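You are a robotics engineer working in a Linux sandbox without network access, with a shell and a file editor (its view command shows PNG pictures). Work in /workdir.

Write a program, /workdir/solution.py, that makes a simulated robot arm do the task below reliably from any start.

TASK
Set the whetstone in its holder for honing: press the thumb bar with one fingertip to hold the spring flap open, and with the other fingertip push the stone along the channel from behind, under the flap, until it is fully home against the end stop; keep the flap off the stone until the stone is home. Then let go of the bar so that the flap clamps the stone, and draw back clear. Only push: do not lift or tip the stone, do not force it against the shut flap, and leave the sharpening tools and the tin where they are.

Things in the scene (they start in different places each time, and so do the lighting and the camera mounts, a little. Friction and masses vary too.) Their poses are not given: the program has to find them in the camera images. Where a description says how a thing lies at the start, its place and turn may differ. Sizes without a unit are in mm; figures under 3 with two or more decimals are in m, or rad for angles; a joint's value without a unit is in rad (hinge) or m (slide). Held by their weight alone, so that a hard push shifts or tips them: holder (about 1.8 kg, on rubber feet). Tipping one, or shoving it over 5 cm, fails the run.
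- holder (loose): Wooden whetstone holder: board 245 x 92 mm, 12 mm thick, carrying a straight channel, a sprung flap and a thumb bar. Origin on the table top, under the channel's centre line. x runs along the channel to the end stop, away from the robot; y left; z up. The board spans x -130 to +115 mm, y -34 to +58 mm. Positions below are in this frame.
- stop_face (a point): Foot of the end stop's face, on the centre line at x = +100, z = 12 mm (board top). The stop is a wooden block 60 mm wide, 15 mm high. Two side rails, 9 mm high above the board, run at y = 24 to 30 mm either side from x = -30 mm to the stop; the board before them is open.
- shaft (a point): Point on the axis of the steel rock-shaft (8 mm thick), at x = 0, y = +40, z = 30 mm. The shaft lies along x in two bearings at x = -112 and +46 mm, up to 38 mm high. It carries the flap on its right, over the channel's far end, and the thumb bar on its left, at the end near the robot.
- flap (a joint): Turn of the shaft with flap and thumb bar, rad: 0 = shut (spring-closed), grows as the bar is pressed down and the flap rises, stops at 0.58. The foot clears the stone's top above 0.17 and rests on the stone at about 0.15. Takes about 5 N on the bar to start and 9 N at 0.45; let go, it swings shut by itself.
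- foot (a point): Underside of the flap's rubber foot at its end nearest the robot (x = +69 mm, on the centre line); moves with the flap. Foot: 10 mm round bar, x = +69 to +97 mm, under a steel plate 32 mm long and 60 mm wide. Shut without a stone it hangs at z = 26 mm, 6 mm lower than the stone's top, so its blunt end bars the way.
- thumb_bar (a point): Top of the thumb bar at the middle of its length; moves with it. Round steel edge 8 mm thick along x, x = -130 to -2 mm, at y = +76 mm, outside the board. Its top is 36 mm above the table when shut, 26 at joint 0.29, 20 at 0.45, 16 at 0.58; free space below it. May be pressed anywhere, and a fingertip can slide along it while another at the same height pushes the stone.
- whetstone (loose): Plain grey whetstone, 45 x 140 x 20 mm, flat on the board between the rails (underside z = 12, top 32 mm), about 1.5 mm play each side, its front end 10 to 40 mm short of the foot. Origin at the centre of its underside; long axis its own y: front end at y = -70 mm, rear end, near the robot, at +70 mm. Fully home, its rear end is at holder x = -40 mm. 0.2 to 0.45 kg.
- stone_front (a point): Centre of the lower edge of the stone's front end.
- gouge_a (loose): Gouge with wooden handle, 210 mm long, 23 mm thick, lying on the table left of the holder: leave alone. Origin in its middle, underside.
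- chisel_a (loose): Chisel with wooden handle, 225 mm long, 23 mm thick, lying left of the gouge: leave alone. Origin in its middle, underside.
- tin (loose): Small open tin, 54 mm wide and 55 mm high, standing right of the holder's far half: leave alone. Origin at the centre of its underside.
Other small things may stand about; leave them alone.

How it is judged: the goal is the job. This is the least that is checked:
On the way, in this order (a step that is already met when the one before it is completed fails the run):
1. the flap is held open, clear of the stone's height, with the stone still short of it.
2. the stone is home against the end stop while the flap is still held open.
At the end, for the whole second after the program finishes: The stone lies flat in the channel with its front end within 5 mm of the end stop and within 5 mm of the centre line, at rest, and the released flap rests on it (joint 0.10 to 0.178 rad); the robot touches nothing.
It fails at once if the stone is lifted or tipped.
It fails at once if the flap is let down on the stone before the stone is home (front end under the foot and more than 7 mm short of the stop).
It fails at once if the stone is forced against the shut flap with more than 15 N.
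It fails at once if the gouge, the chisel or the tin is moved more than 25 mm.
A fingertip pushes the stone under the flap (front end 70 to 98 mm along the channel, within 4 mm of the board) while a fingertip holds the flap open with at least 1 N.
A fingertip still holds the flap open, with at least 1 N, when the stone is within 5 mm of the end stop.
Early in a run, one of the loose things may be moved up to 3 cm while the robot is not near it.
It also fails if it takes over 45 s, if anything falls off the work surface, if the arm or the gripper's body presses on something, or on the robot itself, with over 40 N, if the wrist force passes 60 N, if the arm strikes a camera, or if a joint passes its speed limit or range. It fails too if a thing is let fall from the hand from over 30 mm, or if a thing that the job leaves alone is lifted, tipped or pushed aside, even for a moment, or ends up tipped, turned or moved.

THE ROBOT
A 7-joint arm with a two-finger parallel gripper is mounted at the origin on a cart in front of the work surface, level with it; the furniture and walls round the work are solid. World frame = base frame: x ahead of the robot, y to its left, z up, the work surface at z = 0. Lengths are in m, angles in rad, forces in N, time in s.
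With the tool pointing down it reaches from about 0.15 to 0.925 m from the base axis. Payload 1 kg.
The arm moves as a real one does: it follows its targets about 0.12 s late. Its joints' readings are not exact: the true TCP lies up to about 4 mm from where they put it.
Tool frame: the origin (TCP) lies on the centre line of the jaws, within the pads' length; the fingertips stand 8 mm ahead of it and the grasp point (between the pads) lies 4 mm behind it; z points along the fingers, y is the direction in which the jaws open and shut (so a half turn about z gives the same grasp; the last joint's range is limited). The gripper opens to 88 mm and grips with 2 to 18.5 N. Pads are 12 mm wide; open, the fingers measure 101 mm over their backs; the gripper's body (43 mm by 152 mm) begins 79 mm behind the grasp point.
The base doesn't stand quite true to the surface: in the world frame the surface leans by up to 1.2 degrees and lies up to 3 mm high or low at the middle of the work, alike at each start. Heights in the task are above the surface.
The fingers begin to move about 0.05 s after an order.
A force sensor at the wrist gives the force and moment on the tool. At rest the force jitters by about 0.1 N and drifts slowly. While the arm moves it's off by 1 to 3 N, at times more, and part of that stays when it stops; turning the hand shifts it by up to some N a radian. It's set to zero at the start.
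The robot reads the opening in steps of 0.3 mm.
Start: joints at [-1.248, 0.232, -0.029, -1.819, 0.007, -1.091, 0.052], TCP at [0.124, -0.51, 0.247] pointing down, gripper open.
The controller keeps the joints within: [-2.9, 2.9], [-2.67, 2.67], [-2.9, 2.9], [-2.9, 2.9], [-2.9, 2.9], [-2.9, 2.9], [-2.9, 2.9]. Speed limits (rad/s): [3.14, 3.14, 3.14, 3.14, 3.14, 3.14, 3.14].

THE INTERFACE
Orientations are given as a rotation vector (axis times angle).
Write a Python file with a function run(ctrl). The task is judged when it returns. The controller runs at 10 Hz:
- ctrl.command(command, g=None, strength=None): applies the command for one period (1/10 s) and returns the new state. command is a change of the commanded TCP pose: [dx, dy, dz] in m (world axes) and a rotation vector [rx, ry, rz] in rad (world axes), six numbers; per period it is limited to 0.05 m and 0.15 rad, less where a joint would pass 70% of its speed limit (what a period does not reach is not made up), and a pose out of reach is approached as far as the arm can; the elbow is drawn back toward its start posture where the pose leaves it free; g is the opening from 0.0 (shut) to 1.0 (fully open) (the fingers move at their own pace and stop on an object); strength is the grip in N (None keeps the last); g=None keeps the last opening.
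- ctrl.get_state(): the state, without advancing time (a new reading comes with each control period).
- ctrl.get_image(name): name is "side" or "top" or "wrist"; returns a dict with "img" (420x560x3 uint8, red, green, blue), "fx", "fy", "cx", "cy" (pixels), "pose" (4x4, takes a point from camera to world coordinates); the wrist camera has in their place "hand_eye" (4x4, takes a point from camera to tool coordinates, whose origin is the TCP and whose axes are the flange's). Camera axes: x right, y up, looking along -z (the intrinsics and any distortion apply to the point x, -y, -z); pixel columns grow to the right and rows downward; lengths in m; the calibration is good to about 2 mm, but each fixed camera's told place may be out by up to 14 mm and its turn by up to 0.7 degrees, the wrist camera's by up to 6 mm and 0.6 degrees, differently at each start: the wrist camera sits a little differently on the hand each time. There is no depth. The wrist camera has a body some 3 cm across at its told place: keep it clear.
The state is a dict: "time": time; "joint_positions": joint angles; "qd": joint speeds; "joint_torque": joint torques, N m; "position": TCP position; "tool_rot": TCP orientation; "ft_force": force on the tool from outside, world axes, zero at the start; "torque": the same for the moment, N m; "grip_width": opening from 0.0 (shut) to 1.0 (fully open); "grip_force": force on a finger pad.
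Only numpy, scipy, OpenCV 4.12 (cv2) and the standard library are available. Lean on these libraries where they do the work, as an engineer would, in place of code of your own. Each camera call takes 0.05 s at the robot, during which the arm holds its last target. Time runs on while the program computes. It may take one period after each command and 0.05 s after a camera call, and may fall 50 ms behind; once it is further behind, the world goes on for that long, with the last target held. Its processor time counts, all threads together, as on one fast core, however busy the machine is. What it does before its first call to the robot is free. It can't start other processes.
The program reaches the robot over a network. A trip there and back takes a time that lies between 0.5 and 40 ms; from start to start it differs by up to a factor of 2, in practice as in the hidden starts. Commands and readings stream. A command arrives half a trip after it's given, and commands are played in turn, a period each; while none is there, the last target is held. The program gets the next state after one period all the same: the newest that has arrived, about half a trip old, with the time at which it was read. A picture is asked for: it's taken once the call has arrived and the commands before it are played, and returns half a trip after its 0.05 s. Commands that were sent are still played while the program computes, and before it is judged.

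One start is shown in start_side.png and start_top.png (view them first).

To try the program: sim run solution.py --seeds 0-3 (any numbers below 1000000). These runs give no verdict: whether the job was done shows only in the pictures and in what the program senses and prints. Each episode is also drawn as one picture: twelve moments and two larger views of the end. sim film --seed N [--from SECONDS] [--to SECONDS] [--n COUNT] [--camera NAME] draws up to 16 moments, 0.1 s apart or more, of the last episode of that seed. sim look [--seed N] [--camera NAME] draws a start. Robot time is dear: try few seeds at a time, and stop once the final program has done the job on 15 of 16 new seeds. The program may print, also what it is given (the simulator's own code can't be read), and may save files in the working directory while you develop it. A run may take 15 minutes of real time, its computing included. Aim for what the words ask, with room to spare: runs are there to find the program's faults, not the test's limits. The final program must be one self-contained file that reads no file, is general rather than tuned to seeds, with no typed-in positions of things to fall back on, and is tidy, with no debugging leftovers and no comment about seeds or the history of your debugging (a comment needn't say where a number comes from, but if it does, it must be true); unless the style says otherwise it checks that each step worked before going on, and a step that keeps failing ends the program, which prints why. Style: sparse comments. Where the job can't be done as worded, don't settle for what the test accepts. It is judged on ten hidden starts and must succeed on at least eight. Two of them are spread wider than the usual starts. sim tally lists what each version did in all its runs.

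View /workdir/start_side.png

View /workdir/start_top.png

```bash
cd /workdir; ls -la; sim --help; sim run --help; sim film --help; sim look --help; nproc; python3 -c "import cv2,scipy,numpy;print(cv2.__version__,scipy.__version__,numpy.__version__)"
```

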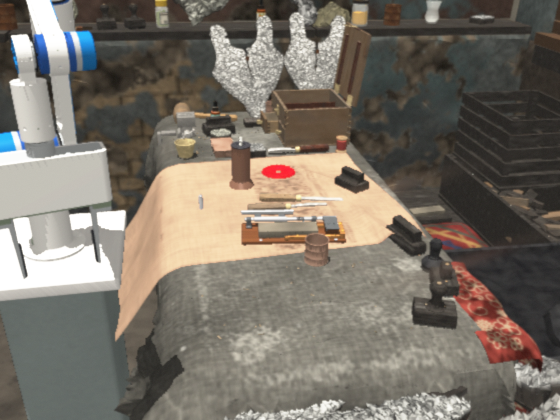

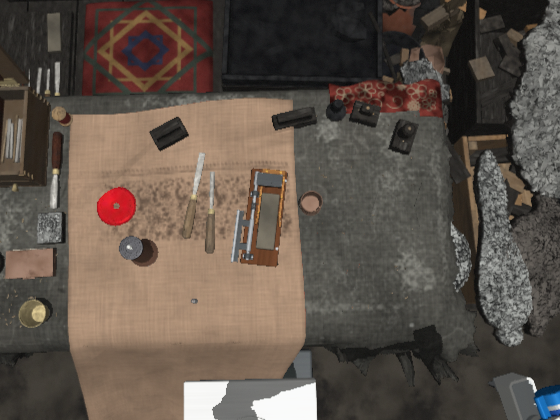

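```text
total 680
drwxr-xr-x  3 agent agent   4096 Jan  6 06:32 .
drwxr-xr-x 23 root  root    4096 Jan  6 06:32 ..
drwxr-xr-x  2 agent agent   4096 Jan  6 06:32 pics
-rw-r--r--  1 agent agent 338490 Jan  1  1970 start_side.png
-rw-r--r--  1 agent agent 342464 Jan  1  1970 start_top.png
usage: sim [-h] {run,look,film,tally} ...

positional arguments:
  {run,look,film,tally}

options:
  -h, --help            show this help message and exit
usage: sim run [-h] [--seeds SEEDS] [--film] program

positional arguments:
  program

options:
  -h, --help     show this help message and exit
  --seeds SEEDS
  --film
usage: sim film [-h] [--seed SEED] [--from START] [--to STOP] [--n N]
                [--camera CAMERA]

options:
  -h, --help       show this help message and exit
  --seed SEED
  --from START
  --to STOP
  --n N
  --camera CAMERA
usage: sim look [-h] [--seed SEED] [--camera CAMERA]

options:
  -h, --help       show this help message and exit
  --seed SEED
  --camera CAMERA
4
4.12.0 1.16.1 2.3.5
```

```bash
cd /workdir; for s in 1 2 3 4 5 6; do sim look --seed $s --camera top; done; sim look --seed 1 --camera wrist; sim look --seed 1; ls pics
```

```text
picture: /workdir/pics/look_1.png
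picture: /workdir/pics/look_2.png
picture: /workdir/pics/look_3.png
picture: /workdir/pics/look_4.png
picture: /workdir/pics/look_5.png
picture: /workdir/pics/look_6.png
picture: /workdir/pics/look_7.png
picture: /workdir/pics/look_8.png
look_1.png
look_2.png
look_3.png
look_4.png
look_5.png
look_6.png
look_7.png
look_8.png
```

```bash
cd /workdir; python3 -c "
import cv2,numpy as np
I=[cv2.imread(f'pics/look_{i}.png') for i in range(1,9)]
print([i.shape for i in I])
cv2.imwrite('m.png',np.vstack([np.hstack(I[:3]),np.hstack(I[3:6])]))"
```

View /workdir/m.png

View /workdir/pics/look_7.png

```text
[(420, 560, 3), (420, 560, 3), (420, 560, 3), (420, 560, 3), (420, 560, 3), (420, 560, 3), (420, 560, 3), (420, 560, 3)]
```

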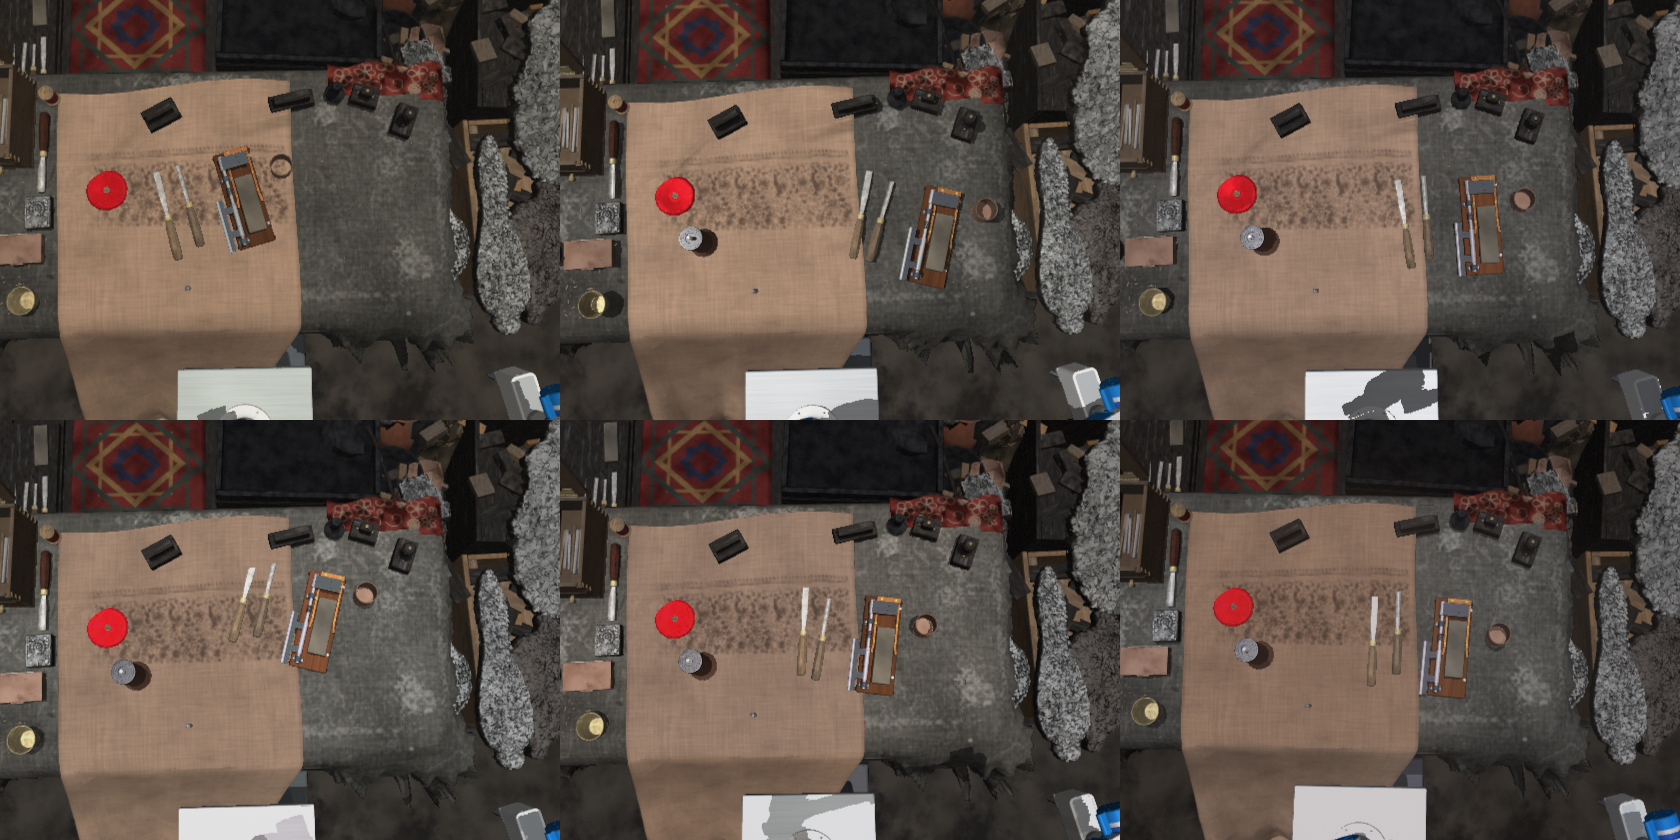

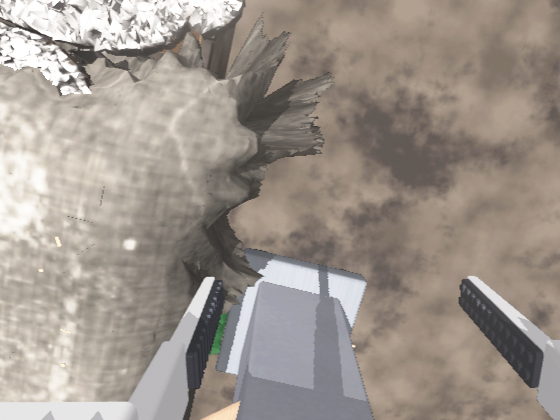

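```bash
cd /workdir; mkdir -p d; cat > p0.py <<'E'
import numpy as np, pickle, time
def run(ctrl):
    np.set_printoptions(precision=4,suppress=True)
    s=ctrl.get_state(); print(s)
    D={}
    for n in ('top','side','wrist'):
        D[n]=ctrl.get_image(n); print(n,{k:v for k,v in D[n].items() if k!='img'})
    pickle.dump((s,D),open('/workdir/d/p0_%d.pk'%(time.time()*1000),'wb'))
E
sim run p0.py --seeds 1; ls d
```

```text
seed 1: ran (1.46 s)
  peaks (forces smoothed over 0.04 s; joint_speed as a share of its limit): {'wrist_N': 0.01, 'joint_speed': 0.0}
  printed:
    {'time': 0.0, 'joint_positions': array([-1.2485,  0.2321, -0.0286, -1.8203,  0.0076, -1.0911,  0.0521]), 'qd': array([-0.0013, -0.    ,  0.0014,  0.0014,  0.0009, -0.0001,  0.0001]), 'joint_torque': array([ -0.0693, -10.4842,  -0.3106,   5.9339,  -0.2013,   0.0563,
             0.0272]), 'position': array([ 0.1241, -0.5096,  0.2458]), 'tool_rot': array([-2.4693,  1.9403,  0.0022]), 'ft_force': array([0., 0., 0.]), 'torque': array([ 0.0049, -0.0112,  0.0033]), 'grip_force': 0.0, 'grip_width': 1.0014185201997277}
    top {'fx': 552.1588817824884, 'fy': 552.1588817824884, 'cx': 278.33942439583683, 'cy': 206.1428092404691, 'pose': array([[-0.0189,  0.992 , -0.1251,  0.3563],
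           [-0.9996, -0.0214, -0.0183, -0.0962],
           [-0.0208,  0.1247,  0.992 ,  1.3443],
           [ 0.    ,  0.    ,  0.    ,  1.    ]])}
    side {'fx': 574.2471215217315, 'fy': 574.2471215217315, 'cx': 287.87176948710686, 'cy': 213.25459988709892, 'pose': array([[ 0.9704,  0.1374, -0.1987,  0.2827],
           [-0.2405,  0.471 , -0.8487, -1.2173],
           [-0.023 ,  0.8714,  0.4901,  0.6741],
           [ 0.    ,  0.    ,  0.    ,  1.    ]])}
    wrist {'fx': 424.5821154968916, 'fy': 424.5821154968916, 'cx': 285.01656519856954, 'cy': 209.39924172320727, 'hand_eye': array([[ 0.0008,  0.9665,  0.2566,  0.067 ],
           [ 1.    , -0.0007, -0.0005, -0.024 ],
           [-0.0003,  0.2566, -0.9665, -0.1394],
           [ 0.    ,  0.    ,  0.    ,  1.    ]])}
1 run
p0_1799217238201.pk
```

```bash
cd /workdir; python3 -c "
import cv2,numpy as np
a=cv2.imread('start_top.png')[150:280,200:330];b=cv2.imread('pics/look_2.png')[170:300,310:440]
w=cv2.imread('pics/look_7.png')
r=lambda i,k:cv2.resize(i,None,fx=k,fy=k,interpolation=cv2.INTER_CUBIC)
cv2.imwrite('m.png',np.vstack([np.hstack([r(a,6),r(b,6)]),np.hstack([r(w[260:390,130:260],6),r(w[260:390,430:560],6)])]))"
```

View /workdir/m.png

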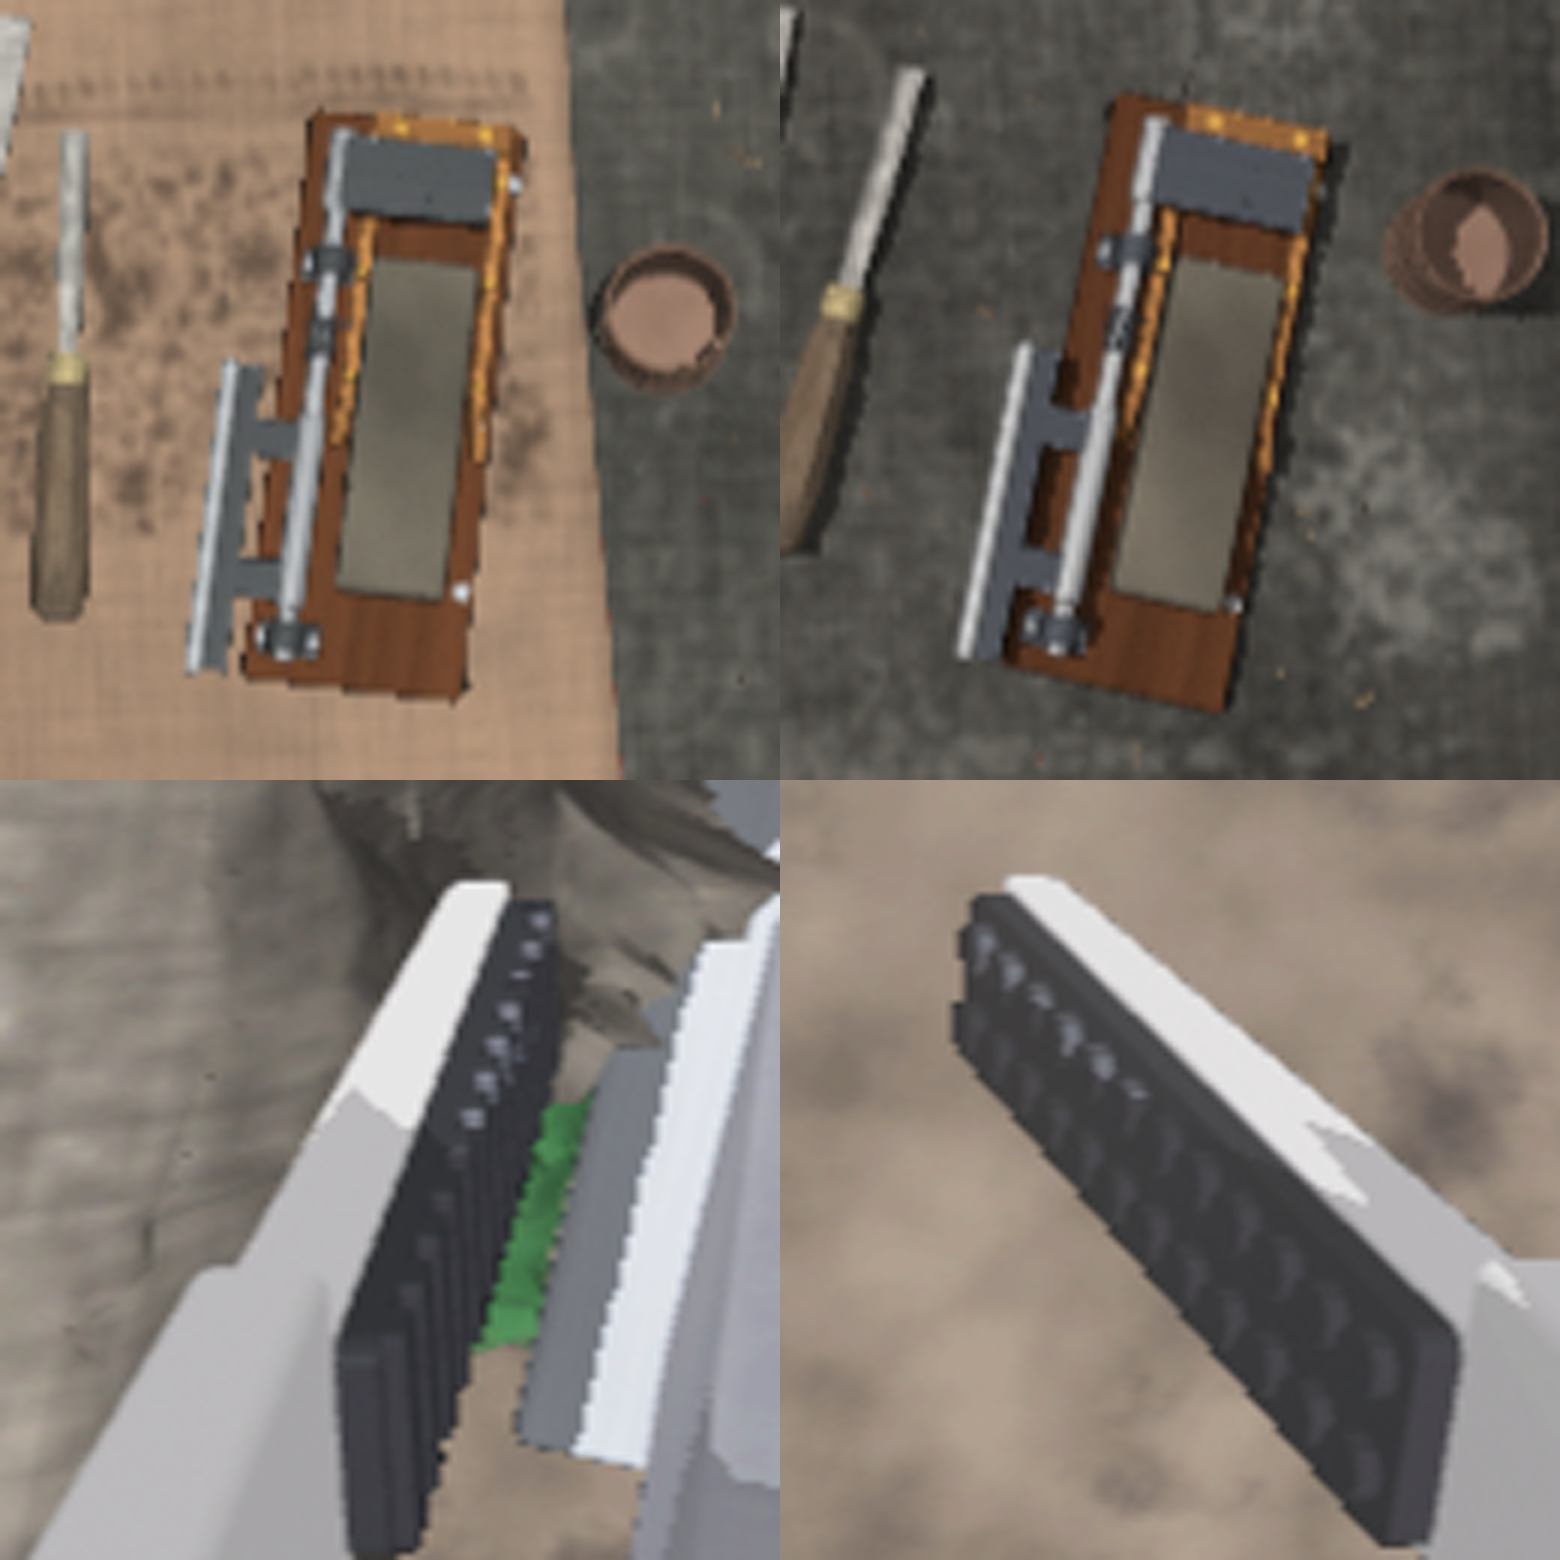

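```bash
cd /workdir; cat > base.py <<'E'
import numpy as np, cv2
from scipy.spatial.transform import Rotation as Rot
cv2.setNumThreads(1)
def project(cam, pose, pts):
    p=(pts-pose[:3,3])@pose[:3,:3]
    return np.stack([cam['cx']-cam['fx']*p[...,0]/p[...,2], cam['cy']+cam['fy']*p[...,1]/p[...,2]],-1)
def woodness(img):
    f=img.astype(np.float32); r,g,b=f[...,0],f[...,1],f[...,2]
    return np.clip(((r-b)/(r+8)-0.40)/0.15,0,1)*np.clip((g/(r+1)-0.25)/0.1,0,1)
def coarse(cam):
    res=0.0025
    xs=np.arange(0.1,1.0,res); ys=np.arange(-0.7,0.7,res)
    X,Y=np.meshgrid(xs,ys)
    uv=project(cam,cam['pose'],np.stack([X,Y,np.full_like(X,0.016)],-1)).astype(np.float32)
    m=cv2.remap(woodness(cam['img']),uv[...,0],uv[...,1],cv2.INTER_LINEAR)
    k=np.arange(-62,63)*res; U,V=np.meshgrid(k,k)
    best=(-1,)
    for a in np.radians(np.arange(-60,61,3)):
        x=1000*(U*np.cos(a)+V*np.sin(a)); y=1000*(-U*np.sin(a)+V*np.cos(a))
        box=lambda x0,x1,y0,y1:(x>x0)&(x<x1)&(y>y0)&(y<y1)
        t=box(-130,115,-34,58)&~box(-95,45,-23,23)&~box(66,98,-24,40)&~box(-118,100,35,45)
        r=cv2.matchTemplate(m,t.astype(np.float32),cv2.TM_CCORR)/t.sum()
        o=box(-145,130,-49,73)&~t
        r=cv2.matchTemplate(m,(t/t.sum()-o/o.sum()).astype(np.float32),cv2.TM_CCORR)
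        _,v,_,(i,j)=cv2.minMaxLoc(r)
        if v>best[0]: best=(v,xs[i+62],ys[j+62],a)
    return best
def tool(s):
    T=np.eye(4);T[:3,:3]=Rot.from_rotvec(s['tool_rot']).as_matrix();T[:3,3]=s['position'];return T
E
cat > p1.py <<'E'
import sys,pickle,time; sys.path.insert(0,'/workdir')
E
cat base.py >> p1.py; cat >> p1.py <<'E'
def run(ctrl):
    np.set_printoptions(precision=4,suppress=True)
    s=ctrl.get_state(); top=ctrl.get_image('top'); log=[(s,ctrl.get_image('wrist'))]
    v,x,y,a=coarse(top); print(v,x,y,a, ctrl.get_state()['time'])
    P=s['position'].copy(); R=Rot.from_rotvec(s['tool_rot'])
    Rg=Rot.from_euler('z',a)*Rot.from_euler('x',np.pi)
    def go(p,Rg,T,g=None):
        nonlocal P,R
        n=int(T*10); p0=P.copy(); rv=(Rg*R.inv()).as_rotvec(); f0=0
        for i in range(1,n+1):
            f=(1-np.cos(np.pi*i/n))/2
            s=ctrl.command(np.r_[(p-p0)*(f-f0),rv*(f-f0)],g); f0=f
        P=p;R=Rg
        for i in range(5): s=ctrl.command(np.zeros(6))
        print(s['time'],s['position']-p,(Rot.from_rotvec(s['tool_rot'])*Rg.inv()).as_rotvec(),s['ft_force'],s['joint_positions'],s['grip_width'])
        log.append((s,ctrl.get_image('wrist')))
    H=lambda *q:np.array([x,y,0])+Rot.from_euler('z',a).apply(np.array(q)/1000)
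    go(H(-60,37,200),Rg,3,0.8)
    go(H(-60,37,130),Rg,1)
    go(H(-110,37,100),Rg,1)
    go(H(-110,37,70),Rg,1)
    go(H(-110,37,70),Rg,1,0.0)
    go(H(-110,37,70),Rg,1,0.5)
    pickle.dump((top,(x,y,a),log),open('/workdir/d/p1_%d.pk'%(time.time()*1000),'wb'))
E
sim run p1.py --seeds 1-2; python3 -c "
import pickle,glob,cv2,numpy as np
for k,f in enumerate(sorted(glob.glob('d/p1_*'))):
    I=[w['img'][...,::-1] for s,w in pickle.load(open(f,'rb'))[2][1:]]
    cv2.imwrite(f'm{k}.png',np.vstack([np.hstack(I[:3]),np.hstack(I[3:])]))"
```

View /workdir/m0.png

View /workdir/m1.png

```text
seed 1: ran (12.88 s, 0.17 s of it while the program computed)
  peaks (forces smoothed over 0.04 s; joint_speed as a share of its limit): {'wrist_N': 0.25, 'joint_speed': 0.18}
  printed:
    0.6553304195404053 0.5600000000000004 0.004999999999985016 0.2617993877991494 0.275
    3.775 [-0.     -0.0007  0.0008] [ 0.0002 -0.0018 -0.0001] [0.1894 1.351  0.0769] [-0.162   0.1844  0.3151 -1.996  -0.069  -0.9694 -0.0745] 0.8011348161597821
    5.325 [-0.0003 -0.0006  0.0006] [ 0.0002 -0.0013  0.    ] [0.0884 1.2641 0.2974] [-0.0163  0.2921  0.1533 -2.0445 -0.0608 -0.8078 -0.0892] 0.8011348161597821
    6.875 [-0.0007 -0.0006  0.0009] [ 0.0003 -0.0017  0.0001] [0.306  1.488  0.0312] [ 0.0533  0.2771  0.0497 -2.1632 -0.0209 -0.7001 -0.1449] 0.8011348161597821
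    8.425 [-0.0008 -0.0006  0.0004] [ 0.0003 -0.0005  0.    ] [0.2013 1.1352 0.1284] [ 0.0953  0.3397  0.0012 -2.1759 -0.0003 -0.6255 -0.1652] 0.8011348161597821
    9.9833 [ 0.0001 -0.0005  0.0007] [ 0.0004 -0.0018  0.    ] [0.1696 1.4677 0.1646] [ 0.1186  0.344  -0.0262 -2.1698  0.0155 -0.6262 -0.1804] 0.003778937812074444
    11.5333 [ 0.0001 -0.0005  0.0007] [ 0.0004 -0.0018  0.    ] [0.2365 1.2345 0.1496] [ 0.132   0.3465 -0.042  -2.1672  0.0247 -0.6266 -0.1893] 0.4988197911938266
seed 2: ran (12.89 s, 0.17 s of it while the program computed)
  peaks (forces smoothed over 0.04 s; joint_speed as a share of its limit): {'wrist_N': 0.23, 'joint_speed': 0.09}
  printed:
    0.6145154237747192 0.4800000000000003 -0.32500000000000795 -0.2617993877991494 0.275
    3.775 [ 0.     -0.0006  0.0007] [-0.0006 -0.0017 -0.    ] [-0.0035  0.2198  0.1264] [-0.6443  0.2302  0.1628 -1.9338 -0.0442 -0.9792 -0.1993] 0.8011348161597821
    5.325 [-0.0007 -0.0001  0.0003] [-0.     -0.0006  0.    ] [0.1162 0.2329 0.079 ] [-0.5657  0.3295  0.0729 -1.9907 -0.0318 -0.8219 -0.2134] 0.8011348161597821
    6.875 [-0.0002 -0.0003  0.0011] [-0.0008 -0.0023  0.0001] [-0.0029  0.0664  0.184 ] [-0.5378  0.312   0.0075 -2.1118 -0.0028 -0.7155 -0.2668] 0.8011348161597821
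    8.4333 [-0.0003 -0.0003  0.0006] [-0.0003 -0.0013  0.    ] [0.0218 0.1819 0.1601] [-0.5163  0.3694 -0.0181 -2.1273  0.0116 -0.6437 -0.2806] 0.8011348161597821
    9.9833 [ 0.0001 -0.0005  0.0007] [-0.0005 -0.0017  0.    ] [-0.0516  0.2157  0.0631] [-0.5034  0.3719 -0.0334 -2.124   0.0209 -0.6442 -0.2895] 0.003778937812074444
    11.5417 [ 0.0001 -0.0005  0.0007] [-0.0005 -0.0017  0.    ] [0.0899 0.1574 0.1244] [-0.496   0.3734 -0.0423 -2.1225  0.0264 -0.6445 -0.2947] 0.4988197911938266
seed 1 drawn, picture: /workdir/pics/film_3_1.png
seed 2 drawn, picture: /workdir/pics/film_3_2.png
2 run
```

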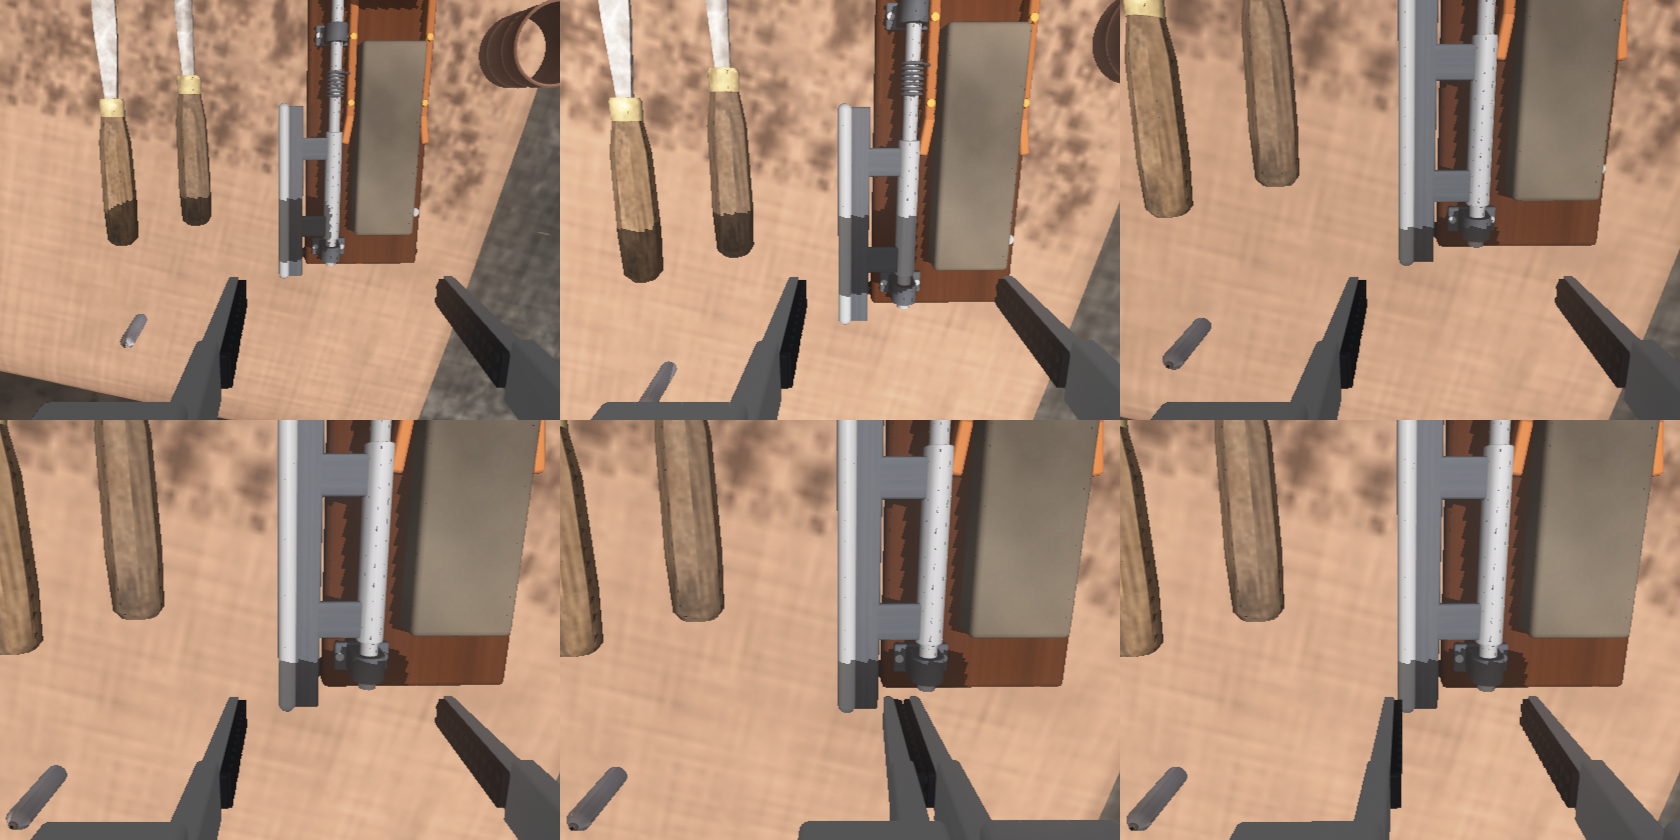

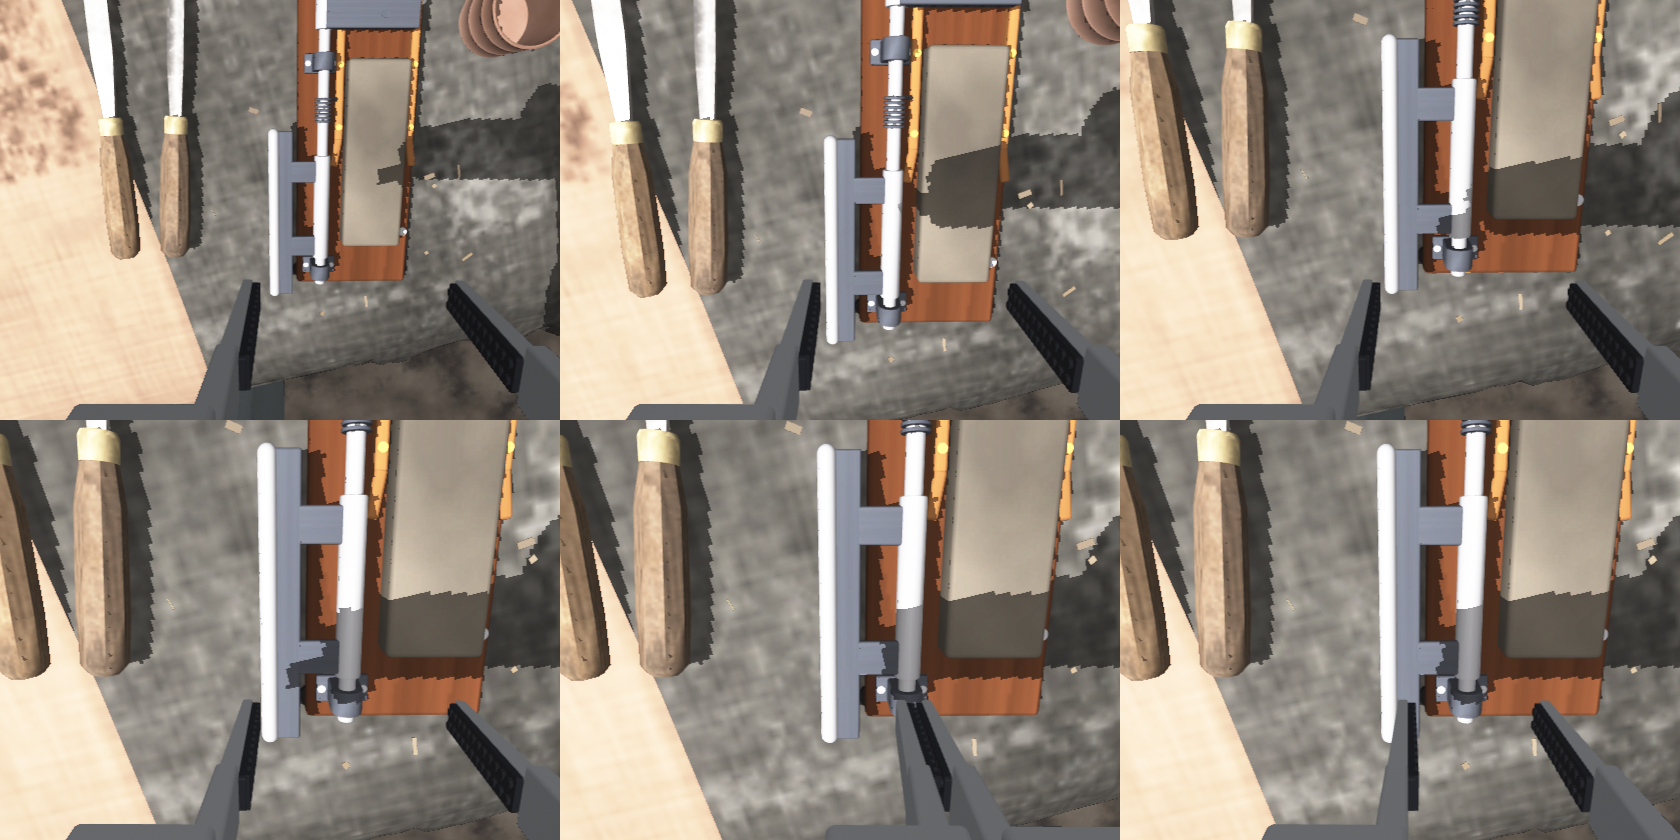

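```bash
cd /workdir; cat > v.py <<'E'
from base import *
import pickle,glob
rows=[]
for k,f in enumerate(sorted(glob.glob('d/p1_*'))):
    log=pickle.load(open(f,'rb'))[2]
    s,w=log[4]; print(w['hand_eye'],w['fx'],w['cx'],w['cy'])
    M=np.max([w['img'] for s,w in log[1:5]],0)
    M=(255*(M/255)**0.6).astype(np.uint8)
    row=[]
    for sg,x0 in((-1,180),(1,420)):
        c=cv2.resize(M[265:405,x0:x0+125,::-1],None,fx=6,fy=6,interpolation=cv2.INTER_CUBIC)
        y=sg*s['grip_width']*44
        q=np.array([[6,y,8],[-6,y,8],[-6,y,-28],[6,y,-28]])/1000
        uv=(project(w,w['hand_eye'],q)-[x0,265]+.5)*6
        cv2.polylines(c,[uv.astype(np.int32)],True,(0,0,255))
        row.append(c)
    rows.append(np.hstack(row))
cv2.imwrite('m.png',np.vstack(rows))
cv2.imwrite('m0.png',cv2.resize(log[2][1]['img'][:360,240:480,::-1],None,fx=4,fy=4,interpolation=cv2.INTER_CUBIC))
E
python3 v.py
```

View /workdir/m.png

View /workdir/m0.png

```text
[[ 7.85444391e-04  9.66514399e-01  2.56611185e-01  6.69597638e-02]
 [ 9.99999654e-01 -6.88879909e-04 -4.66198574e-04 -2.39909662e-02]
 [-2.73813345e-04  2.56611462e-01 -9.66514605e-01 -1.39386199e-01]
 [ 0.00000000e+00  0.00000000e+00  0.00000000e+00  1.00000000e+00]] 424.5821154968916 285.01656519856954 209.39924172320727
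[[ 7.85444391e-04  9.66514399e-01  2.56611185e-01  6.69629992e-02]
 [ 9.99999654e-01 -6.88879909e-04 -4.66198574e-04 -2.39850572e-02]
 [-2.73813345e-04  2.56611462e-01 -9.66514605e-01 -1.39385367e-01]
 [ 0.00000000e+00  0.00000000e+00  0.00000000e+00  1.00000000e+00]] 424.5821154968916 285.01656519856954 209.39924172320727
```

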